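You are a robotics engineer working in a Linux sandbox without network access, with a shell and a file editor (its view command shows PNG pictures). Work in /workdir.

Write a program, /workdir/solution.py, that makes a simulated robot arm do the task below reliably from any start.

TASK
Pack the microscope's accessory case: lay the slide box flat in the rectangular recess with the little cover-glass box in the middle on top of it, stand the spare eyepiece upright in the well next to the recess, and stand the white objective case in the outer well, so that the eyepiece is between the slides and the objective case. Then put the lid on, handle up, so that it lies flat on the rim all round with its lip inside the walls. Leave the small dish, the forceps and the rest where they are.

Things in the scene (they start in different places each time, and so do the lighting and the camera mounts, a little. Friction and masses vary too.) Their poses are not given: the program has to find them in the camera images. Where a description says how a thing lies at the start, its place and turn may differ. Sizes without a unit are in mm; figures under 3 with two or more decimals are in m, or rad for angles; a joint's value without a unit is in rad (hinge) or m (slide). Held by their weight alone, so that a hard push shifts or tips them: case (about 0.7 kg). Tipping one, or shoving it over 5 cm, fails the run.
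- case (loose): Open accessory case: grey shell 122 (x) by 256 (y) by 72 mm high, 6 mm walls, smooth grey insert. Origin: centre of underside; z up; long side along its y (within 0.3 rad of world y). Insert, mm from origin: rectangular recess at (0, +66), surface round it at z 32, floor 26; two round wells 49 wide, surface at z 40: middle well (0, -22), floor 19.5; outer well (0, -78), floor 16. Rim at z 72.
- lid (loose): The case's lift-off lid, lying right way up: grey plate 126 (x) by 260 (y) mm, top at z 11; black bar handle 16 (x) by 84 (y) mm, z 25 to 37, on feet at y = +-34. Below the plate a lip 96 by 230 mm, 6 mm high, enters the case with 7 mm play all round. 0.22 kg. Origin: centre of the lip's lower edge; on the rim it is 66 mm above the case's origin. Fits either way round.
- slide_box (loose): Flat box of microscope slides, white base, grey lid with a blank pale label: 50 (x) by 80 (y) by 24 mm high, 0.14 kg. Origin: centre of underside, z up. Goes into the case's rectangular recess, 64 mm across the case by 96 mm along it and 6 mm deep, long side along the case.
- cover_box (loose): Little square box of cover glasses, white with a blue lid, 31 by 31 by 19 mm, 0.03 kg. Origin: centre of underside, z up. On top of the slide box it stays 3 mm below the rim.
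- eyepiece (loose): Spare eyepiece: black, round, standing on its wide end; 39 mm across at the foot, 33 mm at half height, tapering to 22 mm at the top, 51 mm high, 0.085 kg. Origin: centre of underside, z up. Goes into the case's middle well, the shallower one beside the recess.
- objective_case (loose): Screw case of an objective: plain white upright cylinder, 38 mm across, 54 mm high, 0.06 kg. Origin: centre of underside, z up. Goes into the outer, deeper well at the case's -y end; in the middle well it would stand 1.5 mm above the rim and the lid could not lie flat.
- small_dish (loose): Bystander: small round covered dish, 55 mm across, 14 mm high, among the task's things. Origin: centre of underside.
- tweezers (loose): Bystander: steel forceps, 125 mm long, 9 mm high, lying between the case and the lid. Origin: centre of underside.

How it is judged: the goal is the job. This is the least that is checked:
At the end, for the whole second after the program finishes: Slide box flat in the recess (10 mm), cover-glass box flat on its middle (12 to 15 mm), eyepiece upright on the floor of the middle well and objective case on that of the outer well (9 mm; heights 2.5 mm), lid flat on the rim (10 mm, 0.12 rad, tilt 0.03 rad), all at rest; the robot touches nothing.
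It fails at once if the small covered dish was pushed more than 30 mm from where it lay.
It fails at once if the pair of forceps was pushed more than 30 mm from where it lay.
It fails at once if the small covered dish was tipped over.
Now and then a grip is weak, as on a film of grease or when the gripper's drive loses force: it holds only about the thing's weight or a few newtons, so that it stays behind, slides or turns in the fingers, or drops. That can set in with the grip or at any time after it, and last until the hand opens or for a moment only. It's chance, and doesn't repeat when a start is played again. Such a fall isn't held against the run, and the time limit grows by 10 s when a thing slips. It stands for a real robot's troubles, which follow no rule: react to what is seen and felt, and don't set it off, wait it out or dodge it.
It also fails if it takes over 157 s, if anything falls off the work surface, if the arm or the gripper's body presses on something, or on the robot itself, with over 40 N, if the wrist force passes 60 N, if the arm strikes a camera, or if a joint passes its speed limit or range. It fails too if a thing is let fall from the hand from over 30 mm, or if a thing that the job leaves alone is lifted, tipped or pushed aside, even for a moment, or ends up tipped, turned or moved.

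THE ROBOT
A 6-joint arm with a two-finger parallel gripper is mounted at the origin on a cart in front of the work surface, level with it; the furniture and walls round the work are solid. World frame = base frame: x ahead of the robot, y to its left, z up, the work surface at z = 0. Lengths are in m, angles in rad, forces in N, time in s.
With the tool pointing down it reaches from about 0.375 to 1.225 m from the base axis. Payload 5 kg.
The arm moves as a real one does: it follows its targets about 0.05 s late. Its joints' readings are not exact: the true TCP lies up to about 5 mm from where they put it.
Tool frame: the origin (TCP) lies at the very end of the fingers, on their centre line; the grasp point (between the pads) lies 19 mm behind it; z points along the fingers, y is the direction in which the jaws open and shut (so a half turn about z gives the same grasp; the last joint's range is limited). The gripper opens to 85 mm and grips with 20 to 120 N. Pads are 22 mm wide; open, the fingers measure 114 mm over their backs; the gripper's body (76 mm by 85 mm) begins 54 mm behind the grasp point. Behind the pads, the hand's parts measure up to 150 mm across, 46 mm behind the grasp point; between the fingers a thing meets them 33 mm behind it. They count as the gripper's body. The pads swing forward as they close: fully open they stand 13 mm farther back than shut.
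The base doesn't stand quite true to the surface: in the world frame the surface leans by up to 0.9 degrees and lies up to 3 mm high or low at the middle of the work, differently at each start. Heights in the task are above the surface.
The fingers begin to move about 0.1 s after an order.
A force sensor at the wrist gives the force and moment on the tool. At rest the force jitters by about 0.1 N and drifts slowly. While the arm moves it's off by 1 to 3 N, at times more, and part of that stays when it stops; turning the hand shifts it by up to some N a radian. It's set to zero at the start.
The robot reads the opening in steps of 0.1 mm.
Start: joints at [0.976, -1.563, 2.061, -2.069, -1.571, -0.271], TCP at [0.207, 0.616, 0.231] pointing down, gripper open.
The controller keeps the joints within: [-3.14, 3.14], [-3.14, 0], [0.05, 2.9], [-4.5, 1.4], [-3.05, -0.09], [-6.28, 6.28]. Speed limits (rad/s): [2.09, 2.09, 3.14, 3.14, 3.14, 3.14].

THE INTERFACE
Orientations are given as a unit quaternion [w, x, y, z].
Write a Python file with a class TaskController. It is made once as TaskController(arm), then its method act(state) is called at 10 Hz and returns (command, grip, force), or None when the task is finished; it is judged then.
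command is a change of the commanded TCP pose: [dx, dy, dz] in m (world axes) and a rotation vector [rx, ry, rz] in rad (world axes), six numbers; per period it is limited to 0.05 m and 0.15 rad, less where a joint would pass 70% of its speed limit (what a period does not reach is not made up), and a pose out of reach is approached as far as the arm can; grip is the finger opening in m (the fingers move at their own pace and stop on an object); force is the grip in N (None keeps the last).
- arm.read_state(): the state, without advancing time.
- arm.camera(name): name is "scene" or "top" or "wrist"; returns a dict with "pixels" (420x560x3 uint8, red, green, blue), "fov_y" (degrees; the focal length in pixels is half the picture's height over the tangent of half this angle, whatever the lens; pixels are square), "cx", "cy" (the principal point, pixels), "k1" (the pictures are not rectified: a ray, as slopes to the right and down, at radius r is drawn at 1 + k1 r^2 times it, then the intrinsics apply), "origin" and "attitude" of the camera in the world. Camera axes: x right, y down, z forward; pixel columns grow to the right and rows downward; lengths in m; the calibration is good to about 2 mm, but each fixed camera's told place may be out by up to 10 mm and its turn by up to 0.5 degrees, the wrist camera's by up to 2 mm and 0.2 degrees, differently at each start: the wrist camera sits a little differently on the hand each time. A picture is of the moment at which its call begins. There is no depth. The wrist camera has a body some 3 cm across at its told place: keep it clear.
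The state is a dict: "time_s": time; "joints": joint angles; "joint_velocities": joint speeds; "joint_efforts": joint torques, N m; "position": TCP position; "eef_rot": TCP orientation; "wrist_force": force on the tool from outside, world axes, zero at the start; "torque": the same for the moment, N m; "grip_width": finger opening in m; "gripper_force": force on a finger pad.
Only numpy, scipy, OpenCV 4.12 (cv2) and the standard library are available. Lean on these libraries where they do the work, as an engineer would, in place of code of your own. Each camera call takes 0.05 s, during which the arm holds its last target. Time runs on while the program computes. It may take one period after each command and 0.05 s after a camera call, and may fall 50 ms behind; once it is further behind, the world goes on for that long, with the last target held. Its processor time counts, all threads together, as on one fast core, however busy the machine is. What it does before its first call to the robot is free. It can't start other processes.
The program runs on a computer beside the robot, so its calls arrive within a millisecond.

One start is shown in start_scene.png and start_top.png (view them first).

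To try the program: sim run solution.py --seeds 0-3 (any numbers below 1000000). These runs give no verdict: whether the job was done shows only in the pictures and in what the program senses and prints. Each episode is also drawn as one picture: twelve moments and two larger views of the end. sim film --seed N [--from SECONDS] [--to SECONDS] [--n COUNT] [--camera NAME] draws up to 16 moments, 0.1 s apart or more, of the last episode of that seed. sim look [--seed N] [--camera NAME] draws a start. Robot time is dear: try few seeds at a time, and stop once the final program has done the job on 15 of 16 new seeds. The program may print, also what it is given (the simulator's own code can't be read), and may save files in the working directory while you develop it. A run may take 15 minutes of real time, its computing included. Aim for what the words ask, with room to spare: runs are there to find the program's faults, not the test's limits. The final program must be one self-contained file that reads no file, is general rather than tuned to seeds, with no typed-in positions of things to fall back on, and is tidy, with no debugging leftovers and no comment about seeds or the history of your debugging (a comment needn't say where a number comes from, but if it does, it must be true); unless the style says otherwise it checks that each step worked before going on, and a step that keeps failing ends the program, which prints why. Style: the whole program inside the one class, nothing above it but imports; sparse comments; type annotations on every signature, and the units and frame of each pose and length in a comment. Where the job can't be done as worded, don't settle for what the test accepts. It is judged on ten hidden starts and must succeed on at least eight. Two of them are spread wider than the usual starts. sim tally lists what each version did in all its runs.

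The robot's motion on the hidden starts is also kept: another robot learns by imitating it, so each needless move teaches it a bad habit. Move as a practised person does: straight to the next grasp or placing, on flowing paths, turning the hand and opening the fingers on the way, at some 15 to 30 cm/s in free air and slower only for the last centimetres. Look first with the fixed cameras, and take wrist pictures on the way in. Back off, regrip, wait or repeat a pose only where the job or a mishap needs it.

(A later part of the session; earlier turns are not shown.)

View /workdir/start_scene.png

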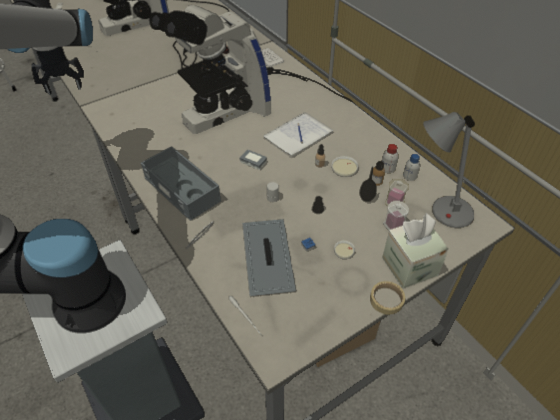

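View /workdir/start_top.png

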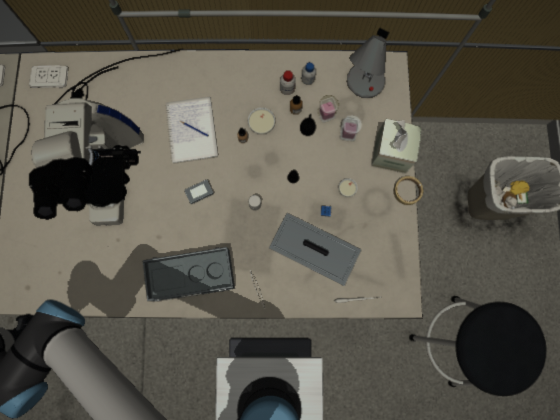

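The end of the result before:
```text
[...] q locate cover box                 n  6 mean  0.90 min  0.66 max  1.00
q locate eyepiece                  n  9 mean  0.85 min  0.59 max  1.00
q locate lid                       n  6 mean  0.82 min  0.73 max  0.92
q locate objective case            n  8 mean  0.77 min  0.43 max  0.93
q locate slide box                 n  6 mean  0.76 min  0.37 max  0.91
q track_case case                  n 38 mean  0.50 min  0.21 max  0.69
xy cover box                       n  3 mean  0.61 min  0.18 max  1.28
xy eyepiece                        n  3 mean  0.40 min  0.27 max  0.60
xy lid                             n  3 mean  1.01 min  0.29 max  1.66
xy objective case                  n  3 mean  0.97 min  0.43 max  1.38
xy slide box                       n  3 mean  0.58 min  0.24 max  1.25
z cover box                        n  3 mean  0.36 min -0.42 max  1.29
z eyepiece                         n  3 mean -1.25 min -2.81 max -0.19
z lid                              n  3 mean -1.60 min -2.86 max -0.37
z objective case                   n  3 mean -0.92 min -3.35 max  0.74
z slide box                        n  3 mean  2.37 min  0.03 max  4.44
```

```bash
cd /workdir; python3 rep.py 33 24.7 25.9 v; python3 rep.py 36 18.4 19.6 v;python3 rep.py 15 22.8 28 v; python3 rep.py 15 0.1 14;  python3 rep.py 15 8.4 9.8 v | grep cmd;  python3 rep.py 15 0.1 20 >/dev/null; sim film --seed 15 --from 7.5 --to 12 --n 8 --camera top
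```

View /workdir/o.png

```text
24.71 [653.5  48.4  31.6] cmd z 24.0 yaw -1.75 p -0.00 F [ 1.1 -0.7 -0.5] w 52.0/52 gf 0.0 cpu 0.001
24.81 [653.5  48.4  25.9] cmd z 22.1 yaw -1.75 p -0.00 F [ 1.1 -1.9  0.1] w 52.0/52 gf 0.0 cpu 0.000
24.91 [653.5  48.4  22.8] cmd z 22.1 yaw -1.75 p -0.00 F [ 0.7 -1.  -0.4] w 52.0/0 gf 0.0 cpu 0.000
25.01 [653.5  48.4  21.9] cmd z 22.1 yaw -1.75 p -0.00 F [ 0.7 -1.1 -0.4] w 52.0/0 gf 0.0 cpu 0.000
25.11 [653.6  48.4  22.1] cmd z 22.1 yaw -1.75 p -0.00 F [-0.7 -0.6  1.7] w 38.8/0 gf 1.1 cpu 0.000
25.21 [653.8  48.4  22.2] cmd z 22.1 yaw -1.75 p -0.00 F [ 1.1 -0.6  1.3] w 37.1/0 gf 20.0 cpu 0.001
25.31 [653.8  48.4  22.2] cmd z 25.6 yaw -1.75 p -0.00 F [ 0.7 -0.7  0.5] w 37.0/0 gf 20.1 cpu 0.000
25.41 [653.5  48.4  23.8] cmd z 36.0 yaw -1.75 p -0.00 F [ 0.6 -1.4 -0.8] w 37.4/0 gf 5.1 cpu 0.000
25.51 [653.3  48.4  30.8] cmd z 53.3 yaw -1.75 p -0.00 F [ 1.6 -0.2 -1.8] w 37.6/0 gf 2.3 cpu 0.000
25.61 [653.3  48.4  44.9] cmd z 76.6 yaw -1.75 p -0.00 F [-0.1 -0.9 -1.9] w 37.3/0 gf 1.4 cpu 0.001
25.71 [653.4  48.4  65.6] cmd z 76.6 yaw -1.75 p -0.00 F [-0.5 -1.1 -0.5] w 24.8/48 gf 0.0 cpu 0.000
25.81 [654.6  48.3  78. ] cmd z 79.3 yaw -1.75 p -0.00 F [ 0.9 -1.   1.2] w 8.8/48 gf 0.0 cpu 0.000
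18.45 [710.2 -49.   40.4] cmd z 32.8 yaw -1.57 p 0.00 F [-0.3  1.2 -0.9] w 44.0/44 gf 0.0 cpu 0.000
18.55 [710.3 -49.   34.7] cmd z 30.9 yaw -1.57 p 0.00 F [-0.5  1.8  0.1] w 44.0/44 gf 0.0 cpu 0.000
18.65 [710.3 -49.   31.6] cmd z 30.9 yaw -1.57 p 0.00 F [-1.1  1.8  0.3] w 44.0/0 gf 0.0 cpu 0.000
18.75 [710.3 -49.   30.7] cmd z 30.9 yaw -1.57 p 0.00 F [-1.2  1.3  0. ] w 44.0/0 gf 0.0 cpu 0.000
18.85 [710.4 -49.   30.9] cmd z 30.9 yaw -1.57 p 0.00 F [-1.2  1.3  0.2] w 30.7/0 gf 0.0 cpu 0.000
18.95 [710.5 -49.1  31. ] cmd z 30.9 yaw -1.57 p 0.00 F [-1.2  1.4  1.5] w 26.4/0 gf 19.4 cpu 0.001
19.05 [710.5 -49.1  31. ] cmd z 34.6 yaw -1.57 p 0.00 F [-1.   1.4  1.4] w 26.4/0 gf 19.4 cpu 0.000
19.15 [710.5 -49.1  33. ] cmd z 45.3 yaw -1.57 p 0.00 F [-1.   1.2  1. ] w 26.6/0 gf 6.4 cpu 0.000
19.25 [710.2 -49.   40. ] cmd z 63.3 yaw -1.57 p 0.00 F [-2.5  1.6 -1.2] w 25.0/0 gf 1.9 cpu 0.000
19.35 [710.2 -49.   54.6] cmd z 63.3 yaw -1.57 p 0.00 F [-1.3  0.7 -1.3] w 16.9/37 gf 0.0 cpu 0.000
19.45 [711.2 -49.2  64.4] cmd z 67.1 yaw -1.57 p 0.00 F [-0.5  1.2  1.2] w 1.2/37 gf 0.0 cpu 0.001
19.55 [710.4 -49.   65.4] cmd z 78.5 yaw -1.57 p 0.00 F [-0.6  1.4 -0.9] w 14.5/37 gf 0.0 cpu 0.000
24.26 identify     eyepiece       n1 q0.93 at [707.2  55.1  -5. ] d [-0.5  0.8 -0.5] r [0.001 0.    0.   ]
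24.46 locate       eyepiece       n1 q0.97 at [707.4  55.2  -5.5] d [ 0.2  0.1 -0.5] r [0. 0. 0.]
26.36 identify     eyepiece       n1 q0.88 at [707.7  55.   -5. ] d [ 0.6  1.2 -0.6] r [0.001 0.    0.   ]
26.56 locate       eyepiece       n1 q0.93 at [708.  55.  -6.] d [ 0.2  0.1 -0.9] r [ 0.  0. -0.]
22.86 [706.1  54.4  34. ] cmd z 26.7 yaw -1.92 p 0.00 F [-0.7 -1.3  0. ] w 44.0/44 gf 0.0 cpu 0.000
22.96 [706.2  54.4  28.5] cmd z 24.7 yaw -1.92 p 0.00 F [-0.5 -1.9  0.8] w 44.0/44 gf 0.0 cpu 0.000
23.06 [706.2  54.4  25.4] cmd z 24.7 yaw -1.92 p 0.00 F [-1.1 -1.1 -0. ] w 44.0/0 gf 0.0 cpu 0.000
23.16 [706.2  54.4  24.5] cmd z 24.7 yaw -1.92 p 0.00 F [-0.9 -1.6  0.4] w 44.0/0 gf 0.0 cpu 0.000
23.26 [706.3  54.4  24.7] cmd z 24.7 yaw -1.92 p 0.00 F [-1.  -1.6  0.3] w 30.7/0 gf 0.0 cpu 0.000
23.36 [706.4  54.3  24.8] cmd z 24.7 yaw -1.92 p 0.00 F [-1.3 -1.5  2.2] w 28.3/0 gf 19.4 cpu 0.000
23.46 [706.4  54.3  24.8] cmd z 28.2 yaw -1.92 p 0.00 F [-1.6 -1.3  7.4] w 28.3/0 gf 19.6 cpu 0.000
23.56 [706.5  54.3  26.7] cmd z 38.4 yaw -1.92 p 0.00 F [-0.9 -1.5  2. ] w 28.3/0 gf 7.0 cpu 0.000
23.66 [706.2  54.3  33.5] cmd z 55.5 yaw -1.92 p 0.00 F [-0.9 -2.2  2.6] w 25.9/0 gf 8.7 cpu 0.000
23.76 [706.2  54.3  47.4] cmd z 78.6 yaw -1.92 p 0.00 F [-2.2 -2.8  2.7] w 21.1/0 gf 8.7 cpu 0.000
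23.86 [706.2  54.3  67.6] cmd z 78.6 yaw -1.92 p 0.00 F [-1.8 -2.1 -0.9] w 5.3/39 gf 0.0 cpu 0.000
23.96 [707.4  54.2  80.1] cmd z 81.2 yaw -1.92 p 0.00 F [-0.5 -1.6  1.7] w 0.0/39 gf 0.0 cpu 0.001
24.06 [706.4  54.4  80.3] cmd z 87.9 yaw -1.92 p 0.00 F [-1.  -1.5 -0.6] w 13.3/39 gf 0.0 cpu 0.001
24.16 [706.2  54.4  84.6] cmd z 90.6 yaw -1.92 p 0.00 F [-0.5 -2.5  0. ] w 28.3/39 gf 0.0 cpu 0.000
24.26 [706.5  54.3  89.6] cmd z 87.3 yaw -1.92 p 0.00 F [-1.1 -1.6 -0. ] w 39.2/44 gf 0.0 cpu 0.050
24.46 [706.8  54.6  89.1] cmd z 77.3 yaw -1.92 p 0.00 F [-0.9 -1.4  0.2] w 39.4/44 gf 0.0 cpu 0.010
24.56 [707.4  54.9  82.4] cmd z 61.3 yaw -1.92 p 0.00 F [-0.2 -1.1  1.4] w 44.0/44 gf 0.0 cpu 0.000
24.66 [707.7  55.1  69. ] cmd z 47.5 yaw -1.92 p 0.00 F [-0.1 -0.9  1.3] w 44.0/44 gf 0.0 cpu 0.000
24.76 [707.4  55.2  53.7] cmd z 38.0 yaw -1.92 p 0.00 F [-0.2 -0.9 -0.8] w 44.0/44 gf 0.0 cpu 0.000
24.86 [707.2  55.2  42. ] cmd z 31.6 yaw -1.92 p 0.00 F [ 0.1 -1.6  0.1] w 44.0/44 gf 0.0 cpu 0.000
24.96 [707.2  55.2  34.2] cmd z 27.3 yaw -1.92 p 0.00 F [-1.1 -2.   0.6] w 44.0/44 gf 0.0 cpu 0.000
25.06 [707.3  55.2  29.1] cmd z 25.5 yaw -1.92 p 0.00 F [-0.8 -1.5  1. ] w 44.0/44 gf 0.0 cpu 0.000
25.16 [707.3  55.2  26.1] cmd z 25.5 yaw -1.92 p 0.00 F [-1.3 -1.7  0.2] w 44.0/0 gf 0.0 cpu 0.000
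25.26 [707.3  55.2  25.3] cmd z 25.5 yaw -1.92 p 0.00 F [-0.7 -1.3  0.3] w 44.0/0 gf 0.0 cpu 0.000
25.36 [707.4  55.2  25.5] cmd z 25.5 yaw -1.92 p 0.00 F [-1.3 -1.5  0.7] w 30.7/0 gf 0.4 cpu 0.000
25.46 [707.5  55.2  25.6] cmd z 25.5 yaw -1.92 p 0.00 F [-0.9 -1.5  1.9] w 27.7/0 gf 19.5 cpu 0.000
25.56 [707.5  55.2  25.6] cmd z 29.0 yaw -1.92 p 0.00 F [-1.3 -1.7  6.7] w 27.7/0 gf 19.7 cpu 0.000
25.66 [707.5  55.2  27.4] cmd z 39.2 yaw -1.92 p 0.00 F [-0.9 -1.6  0.9] w 28.2/0 gf 4.7 cpu 0.000
25.76 [707.2  55.2  34.1] cmd z 56.3 yaw -1.92 p 0.00 F [-1.  -2.1 -0.4] w 26.4/0 gf 1.9 cpu 0.000
25.86 [707.2  55.2  48. ] cmd z 79.2 yaw -1.92 p 0.00 F [-1.5 -2.   0.1] w 21.5/0 gf 3.4 cpu 0.000
25.96 [707.2  55.2  68.3] cmd z 79.2 yaw -1.92 p 0.00 F [-0.5 -1.8 -1.2] w 5.4/39 gf 0.0 cpu 0.000
26.06 [708.4  55.1  80.7] cmd z 81.8 yaw -1.92 p 0.00 F [-0.6 -1.6  2. ] w 0.0/39 gf 0.0 cpu 0.000
26.16 [707.5  55.2  80.8] cmd z 88.0 yaw -1.92 p 0.00 F [-0.7 -1.8  0.1] w 13.3/39 gf 0.0 cpu 0.000
26.26 [707.2  55.2  85. ] cmd z 90.6 yaw -1.92 p 0.00 F [-0.9 -1.7  0.1] w 28.3/39 gf 0.0 cpu 0.000
26.36 [707.6  55.2  89.6] cmd z 87.3 yaw -1.92 p 0.00 F [-0.6 -1.5  0.3] w 38.6/44 gf 0.0 cpu 0.054
26.56 [707.7  55.1  89. ] cmd z 77.0 yaw -1.92 p 0.00 F [-1. -2.  1.] w 38.8/44 gf 0.0 cpu 0.007
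26.66 [708.1  55.   82.2] cmd z 60.9 yaw -1.92 p 0.00 F [-1.4 -1.7  1.2] w 44.0/44 gf 0.0 cpu 0.000
26.76 [708.3  54.9  68.7] cmd z 47.0 yaw -1.92 p 0.00 F [-0.5 -1.   0.2] w 44.0/44 gf 0.0 cpu 0.000
26.86 [707.9  55.   53.2] cmd z 37.6 yaw -1.92 p 0.00 F [-0.2 -1.9  1. ] w 44.0/44 gf 0.0 cpu 0.001
26.96 [707.7  55.   41.5] cmd z 31.1 yaw -1.92 p 0.00 F [ 0.2 -1.4 -0.4] w 44.0/44 gf 0.0 cpu 0.000
27.06 [707.8  55.   33.7] cmd z 26.8 yaw -1.92 p 0.00 F [-1.7 -1.   0.3] w 44.0/44 gf 0.0 cpu 0.000
27.16 [707.8  55.   28.6] cmd z 25.0 yaw -1.92 p 0.00 F [-1.1 -1.7  0.7] w 44.0/44 gf 0.0 cpu 0.000
27.26 [707.8  55.   25.6] cmd z 25.0 yaw -1.92 p 0.00 F [-0.9 -1.2  0.7] w 44.0/0 gf 0.0 cpu 0.000
27.36 [707.8  55.   24.8] cmd z 25.0 yaw -1.92 p 0.00 F [-1.  -1.6  0.5] w 44.0/0 gf 0.0 cpu 0.000
27.46 [707.9  55.   25. ] cmd z 25.0 yaw -1.92 p 0.00 F [-1.6 -1.4  1.1] w 30.7/0 gf 0.5 cpu 0.000
27.56 [708.1  55.   25.1] cmd z 25.0 yaw -1.92 p 0.00 F [-1.2 -1.3  2.3] w 28.0/0 gf 19.5 cpu 0.001
27.66 [708.1  55.   25.1] cmd z 28.5 yaw -1.92 p 0.00 F [-1.2 -1.5  2.2] w 28.0/0 gf 19.5 cpu 0.000
27.76 [707.8  55.   26.7] cmd z 38.7 yaw -1.92 p 0.00 F [-1.1 -1.2 -0.2] w 27.8/0 gf 19.5 cpu 0.000
27.86 [707.6  55.   33.5] cmd z 55.9 yaw -1.92 p 0.00 F [-1.2 -2.2 -1.2] w 27.8/0 gf 19.5 cpu 0.000
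27.96 [707.6  55.   47.5] cmd z 78.9 yaw -1.92 p 0.00 F [-1.9 -2.7 -1.1] w 27.8/0 gf 19.5 cpu 0.001
4.01 locate       slide box      n1 q0.37 at [ 651.9 -268.8   -3.2] d [-0.3 -0.8 -3.2] r [-0.    -0.    -0.018]
4.36 locate       slide box      n1 q0.60 at [ 652.3 -267.2   -4.4] d [-1.1 -0.1 -4.4] r [-0.    -0.    -0.035]
8.31 inspect_hold slide box      n1 q0.66 at [512.1 274.6 107.1] d [-0.4  0.1  1.3] r [-0.    -0.003  0.004]
8.31 track_case   case           n1 q0.33 at [468.8 309.3  -3.6] d [ 0.4  2.3 -2.7] r [ 0.    -0.     0.004]
8.66 inspect_hold slide box      n1 q0.64 at [491.9 352.7  91.6] d [-0.4  0.   0.6] r [-0.    -0.004  0.001]
8.66 track_case   case           n2 q0.42 at [469.2 309.4  -4.1] d [ 0.4  0.1 -0.5] r [ 0.     0.    -0.004]
9.46 inspect_hold slide box      n1 q0.69 at [487.7 373.1  27.9] d [ 0.1 -0.1 -0.7] r [ 0.    -0.    -0.001]
10.46 inspect_hold slide box      n1 q0.71 at [487.2 373.2 105.8] d [-0.1  0.1  0.7] r [-0.    -0.003  0.   ]
10.46 track_case   case           n1 q0.62 at [470.7 307.7  -1.1] d [ 0.  -1.6  3. ] r [ 0.    -0.    -0.006]
11.46 touch slide box early 2.4 width 49.4
12.06 confirm      slide box      n1 q0.88 at [ 0.3 67.2 30.4] d [0.7 1.1 1.2] r [ 0.005  0.    -0.005]
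12.06 track_case   case           n2 q0.52 at [470.4 307.6   0.8] d [-0.3 -0.1  1.9] r [ 0.    -0.    -0.002]
8.41 [498.  328.8 110.2] cmd z 97.9 yaw -1.84 p 0.13 F [-2.  -1.9 -1.4] w 49.4/0 gf 21.8 cpu 0.000
8.51 [491.7 351.7 102.1] cmd z 87.3 yaw -1.84 p 0.13 F [-0.5 -2.  -0.2] w 49.4/0 gf 21.8 cpu 0.012
8.66 [488.3 365.3  92.3] cmd z 73.6 yaw -1.84 p 0.13 F [-0.6 -1.2 -0.7] w 49.4/0 gf 21.8 cpu 0.020
8.76 [486.8 371.   80. ] cmd z 60.1 yaw -1.84 p 0.13 F [-1.1 -1.6 -0.8] w 49.4/0 gf 21.8 cpu 0.000
8.86 [486.6 372.1  66.2] cmd z 51.1 yaw -1.84 p 0.13 F [-1.5 -2.5 -0.6] w 49.4/0 gf 21.8 cpu 0.000
8.96 [486.4 371.9  54.8] cmd z 45.1 yaw -1.84 p 0.13 F [-1.2 -1.4 -0.9] w 49.4/0 gf 21.8 cpu 0.000
9.06 [486.5 371.9  47.5] cmd z 41.1 yaw -1.84 p 0.13 F [-0.7 -2.2 -0.9] w 49.4/0 gf 21.8 cpu 0.000
9.16 [486.6 371.9  42.6] cmd z 38.4 yaw -1.84 p 0.13 F [-0.3 -1.4 -0.9] w 49.4/0 gf 21.8 cpu 0.001
9.26 [486.6 371.9  39.4] cmd z 36.5 yaw -1.84 p 0.13 F [-0.7 -1.6 -1. ] w 49.4/0 gf 21.8 cpu 0.000
9.36 [487.  372.   37.6] cmd z 37.6 yaw -1.84 p 0.13 F [-8.6 -7.  29.2] w 49.4/0 gf 25.1 cpu 0.000
9.46 [487.5 372.3  37.8] cmd z 40.9 yaw -1.84 p 0.13 F [ 0.2 -0.5  3.7] w 49.4/0 gf 22.4 cpu 0.016
9.61 [486.7 371.9  39.3] cmd z 50.7 yaw -1.84 p 0.13 F [-1.6 -2.  -1.9] w 49.4/0 gf 21.9 cpu 0.000
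9.71 [486.4 371.8  45.8] cmd z 67.1 yaw -1.84 p 0.13 F [-1.  -1.8 -1.2] w 49.4/0 gf 21.9 cpu 0.000
picture: /workdir/pics/part_0_15.png
```

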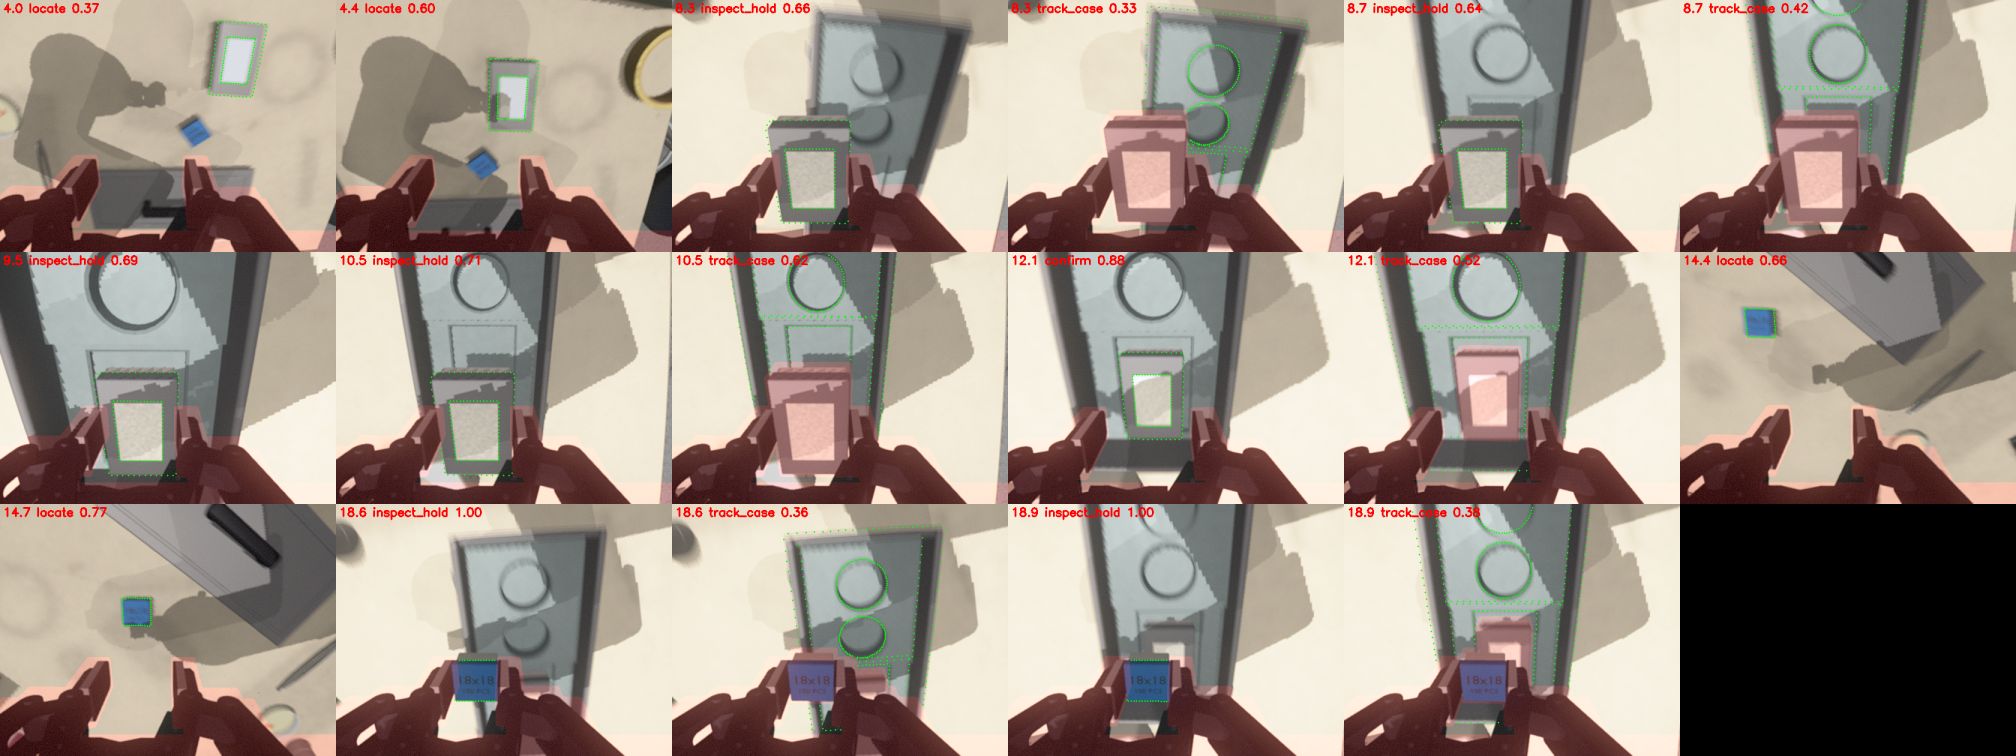

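```bash
cd /workdir; python3 - <<'E'
from rep import *
d=pickle.load(open('data/run15.pkl','rb'))
F=[f for f in d['fits'] if f['by'] in('locate','track_case') and f['t']>0]
for n,c,st in d['shots'][:14]:
    L=[l for l in d['log'] if abs(l[0]['time_s']-st['time_s'])<.11];
    print(n,round(st['time_s'],2),st['position'],(L[-1][0]['position']-L[0][0]['position'])/(L[-1][0]['time_s']-L[0][0]['time_s']+1e-9), st['joint_velocities'].round(2))
sheet([draw(f['name'],f['p'],mk(d,f)) for f in (F[0],F[1],F[2],F[3])],'o.png',2,1.7)
E
```

View /workdir/o.png

View /workdir/pics/part_0_15.png

```text
top 0.0 [0.2068 0.6162 0.2313] [0. 0. 0.] [ 0.  0. -0.  0.  0. -0.]
wrist 0.05 [0.2068 0.6162 0.2313] [0. 0. 0.] [ 0.  0.  0. -0.  0. -0.]
wrist 3.86 [ 0.602  -0.1694  0.1396] [ 0.1253 -0.2488 -0.0339] [-0.24  0.34 -0.31 -0.02 -0.01 -0.05]
wrist 4.21 [ 0.6363 -0.2376  0.1182] [ 0.0987 -0.1984 -0.0965] [-0.13  0.32 -0.17 -0.15 -0.01 -0.12]
wrist 8.16 [0.512  0.274  0.1172] [-0.0707  0.2741 -0.0054] [ 0.54  0.1  -0.04 -0.2  -0.04  1.08]
wrist 8.51 [0.4917 0.3517 0.1021] [-0.0627  0.2293 -0.0806] [ 0.35  0.25 -0.03 -0.25 -0.03  0.38]
wrist 9.46 [0.4875 0.3723 0.0378] [0.0049 0.0023 0.0022] [-0.   -0.01 -0.    0.03 -0.   -0.  ]
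wrist 10.31 [0.487  0.3721 0.1164] [ 0.0002  0.0005 -0.0035] [ 0.    0.05  0.03 -0.07 -0.    0.  ]
wrist 12.06 [0.4887 0.3702 0.0811] [0.0032 0.0015 0.1842] [ 0.   -0.29 -0.12  0.41 -0.    0.  ]
wrist 14.21 [ 0.5493 -0.1303  0.1258] [ 0.0335 -0.2743 -0.008 ] [-0.4   0.2  -0.16 -0.02  0.   -0.16]
wrist 14.56 [ 0.5563 -0.2047  0.1089] [ 0.0122 -0.2085 -0.0869] [-0.21  0.26 -0.05 -0.19  0.01 -0.17]
wrist 18.41 [0.5014 0.2616 0.1177] [-0.0315  0.277  -0.0018] [ 0.53  0.18 -0.16 -0.05 -0.01  0.24]
wrist 18.76 [0.4924 0.3407 0.1069] [-0.0287  0.2429 -0.0629] [ 0.39  0.29 -0.1  -0.21 -0.02  0.33]
wrist 20.51 [0.4885 0.3705 0.0824] [0.0013 0.0006 0.1486] [ 0.   -0.28 -0.12  0.4  -0.    0.  ]
```

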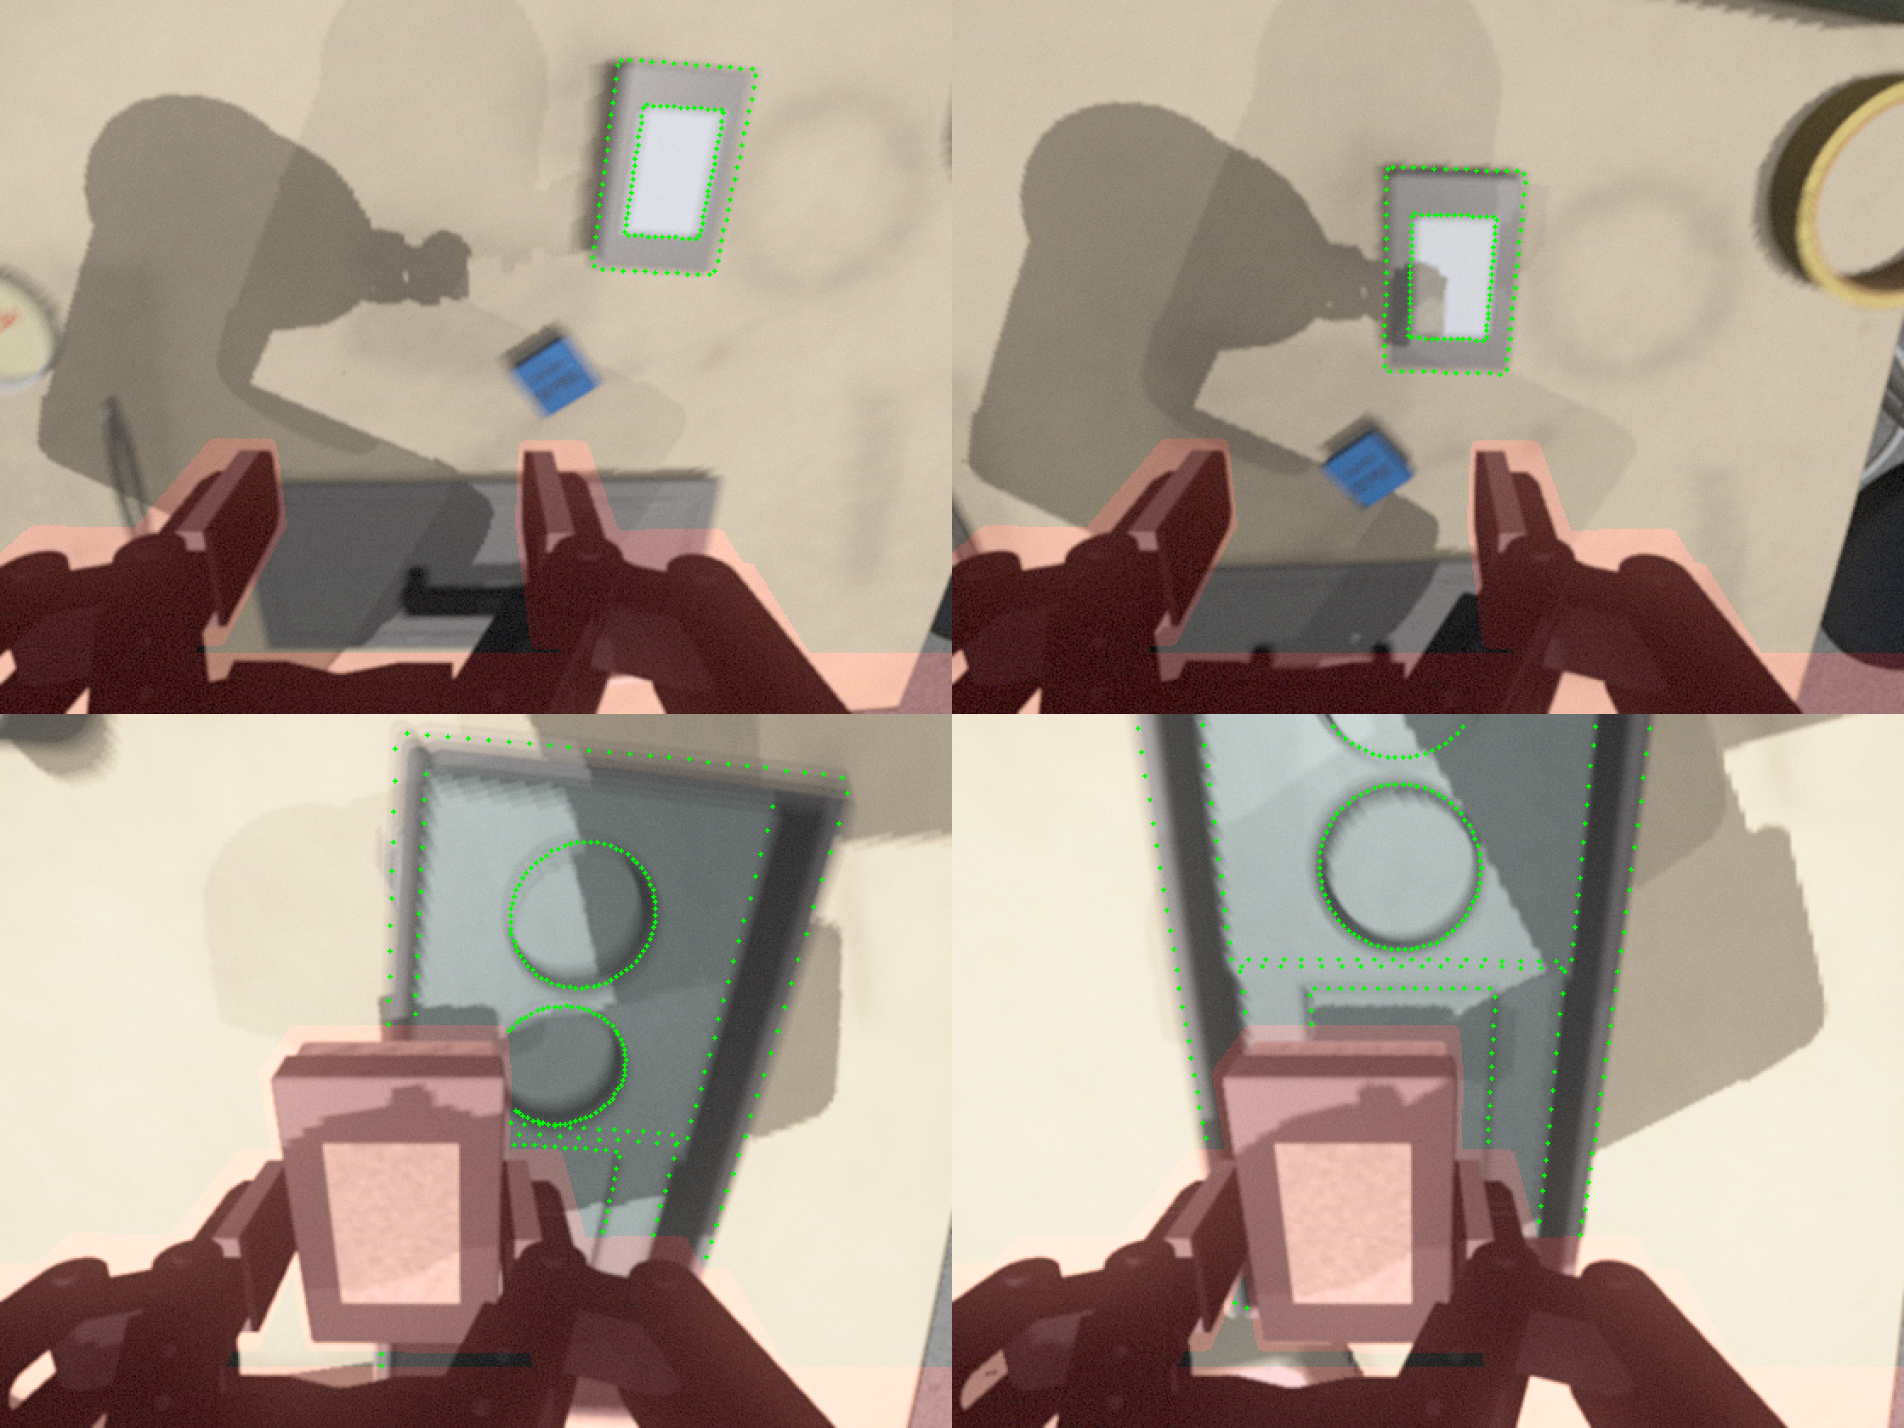

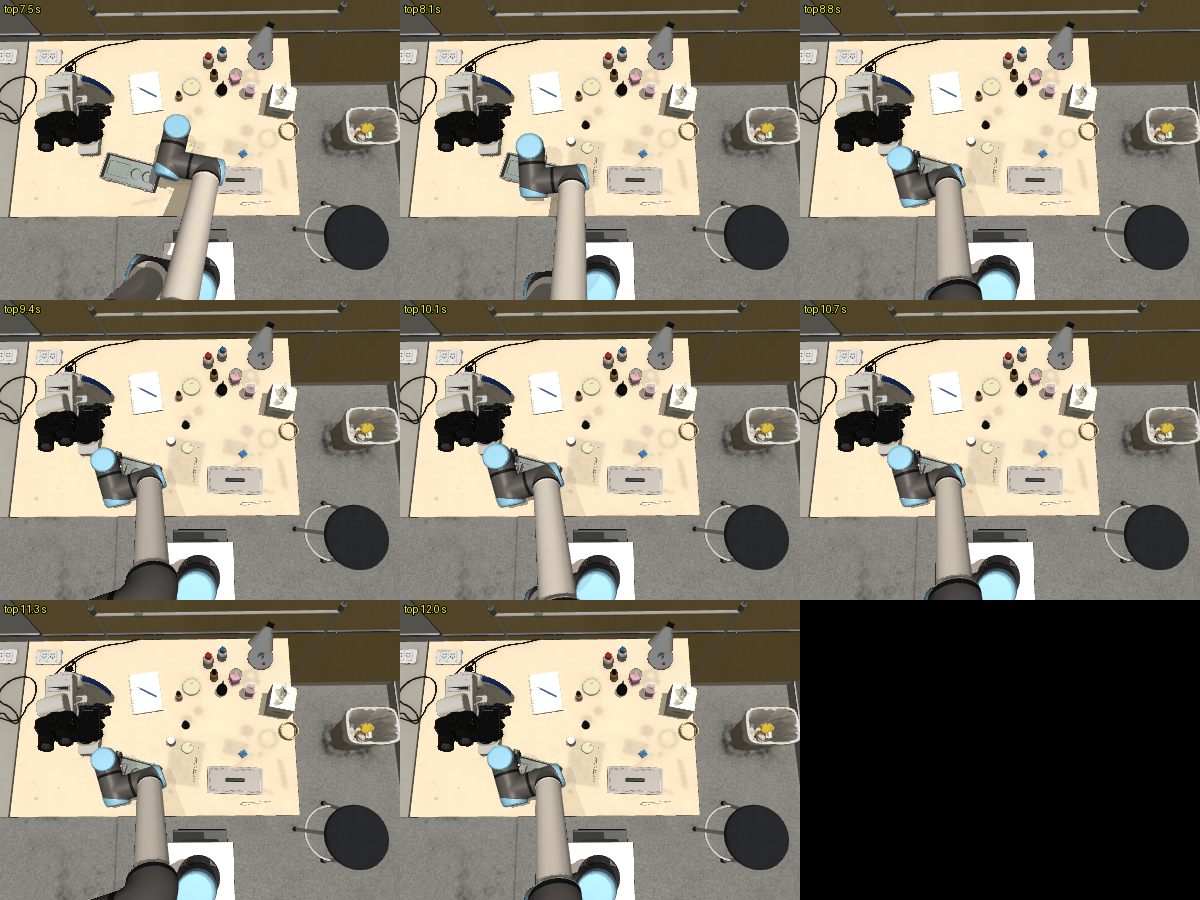

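```bash
cd /workdir; python3 - <<'E'
from rep import *
for r in (15,33,36,4,5,6,7,8,9):
    d=pickle.load(open(f'data/run{r}.pkl','rb'));ts=np.array([l[0]['time_s'] for l in d['log']]);ps=np.array([l[0]['position'] for l in d['log']])
    C=d['poses']['case'];rows=[];seen=set()
    for f in d['fits']:
        if f['name']!='case' or f['t']==0 or f['idx'][-1] in seen: continue
        seen.add(f['idx'][-1]);st=d['shots'][f['idx'][-1]][2];i=np.argmin(abs(ts-st['time_s']));v=(ps[i]-ps[i-1])/(ts[i]-ts[i-1])
        vw=mk(d,f);p,q=T.fit('case',C,[vw],(.004,.004,.004,0,0,.005),spans=(6,5,4,3));rows.append([*v,*(p[:3,3]-C[:3,3]),q,np.percentile(abs(vw.slopes[:250,:,[0,2]]),99.5)])
    A=np.array(rows);V=A[:,:2]-A[:,:2].mean(0);D=A[:,3:5]-A[:,3:5].mean(0)
    print(r,'tau ms %.1f'%((V*D).sum()/(V*V).sum()*1000),'q',A[:,6].mean().round(2))
    if r in(15,4): print((A*[1,1,1,1000,1000,1000,1,1]).round(2))
E
```

```text
15 tau ms 6.1 q 0.48
[[-0.07  0.27 -0.01 -0.87  1.99 -3.06  0.35  0.11]
 [-0.06  0.23 -0.08 -0.77  1.14 -1.21  0.41  0.12]
 [ 0.    0.   -0.   -0.08  0.44 -1.84  0.59  0.16]
 [ 0.    0.    0.18 -0.26  0.6  -0.16  0.56  0.14]
 [-0.03  0.28 -0.   -0.57  1.74 -3.29  0.41  0.12]
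 [-0.03  0.24 -0.06 -0.6   1.99 -4.62  0.32  0.13]
 [ 0.    0.    0.15 -0.25  0.7  -0.32  0.55  0.14]
 [-0.2   0.19 -0.   -2.84  3.64 -7.96  0.37  0.13]
 [-0.19  0.17 -0.07 -0.18  1.33 -3.12  0.42  0.11]
 [ 0.    0.    0.15 -0.04 -0.02 -0.36  0.67  0.17]
 [-0.24  0.15  0.01 -1.97  2.13 -5.49  0.49  0.12]
 [-0.2   0.12 -0.07 -0.5   1.26 -3.39  0.5   0.13]
 [ 0.    0.    0.19  0.23  0.59 -0.32  0.65  0.15]]
33 tau ms 4.4 q 0.54
36 tau ms -2.4 q 0.61
4 tau ms -5.1 q 0.57
[[-0.19  0.15  0.05  0.93 -0.31  1.08  0.49  0.18]
 [-0.15  0.12 -0.06  0.42  0.8  -0.23  0.6   0.2 ]
 [-0.27 -0.    0.03  0.62  0.58 -0.8   0.52  0.19]
 [-0.23 -0.   -0.06  0.78  1.18 -0.7   0.56  0.2 ]
 [-0.11  0.26 -0.   -0.52 -0.53 -0.83  0.56  0.15]
 [-0.1   0.23 -0.06  0.28 -0.1   0.62  0.64  0.21]
 [-0.17  0.22 -0.   -0.21 -0.31  0.1   0.54  0.13]
 [-0.14  0.18 -0.07  0.17  0.1   0.06  0.63  0.16]]
5 tau ms -1.9 q 0.59
6 tau ms -1.2 q 0.62
7 tau ms -0.2 q 0.59
8 tau ms 1.9 q 0.58
9 tau ms 3.3 q 0.52
```

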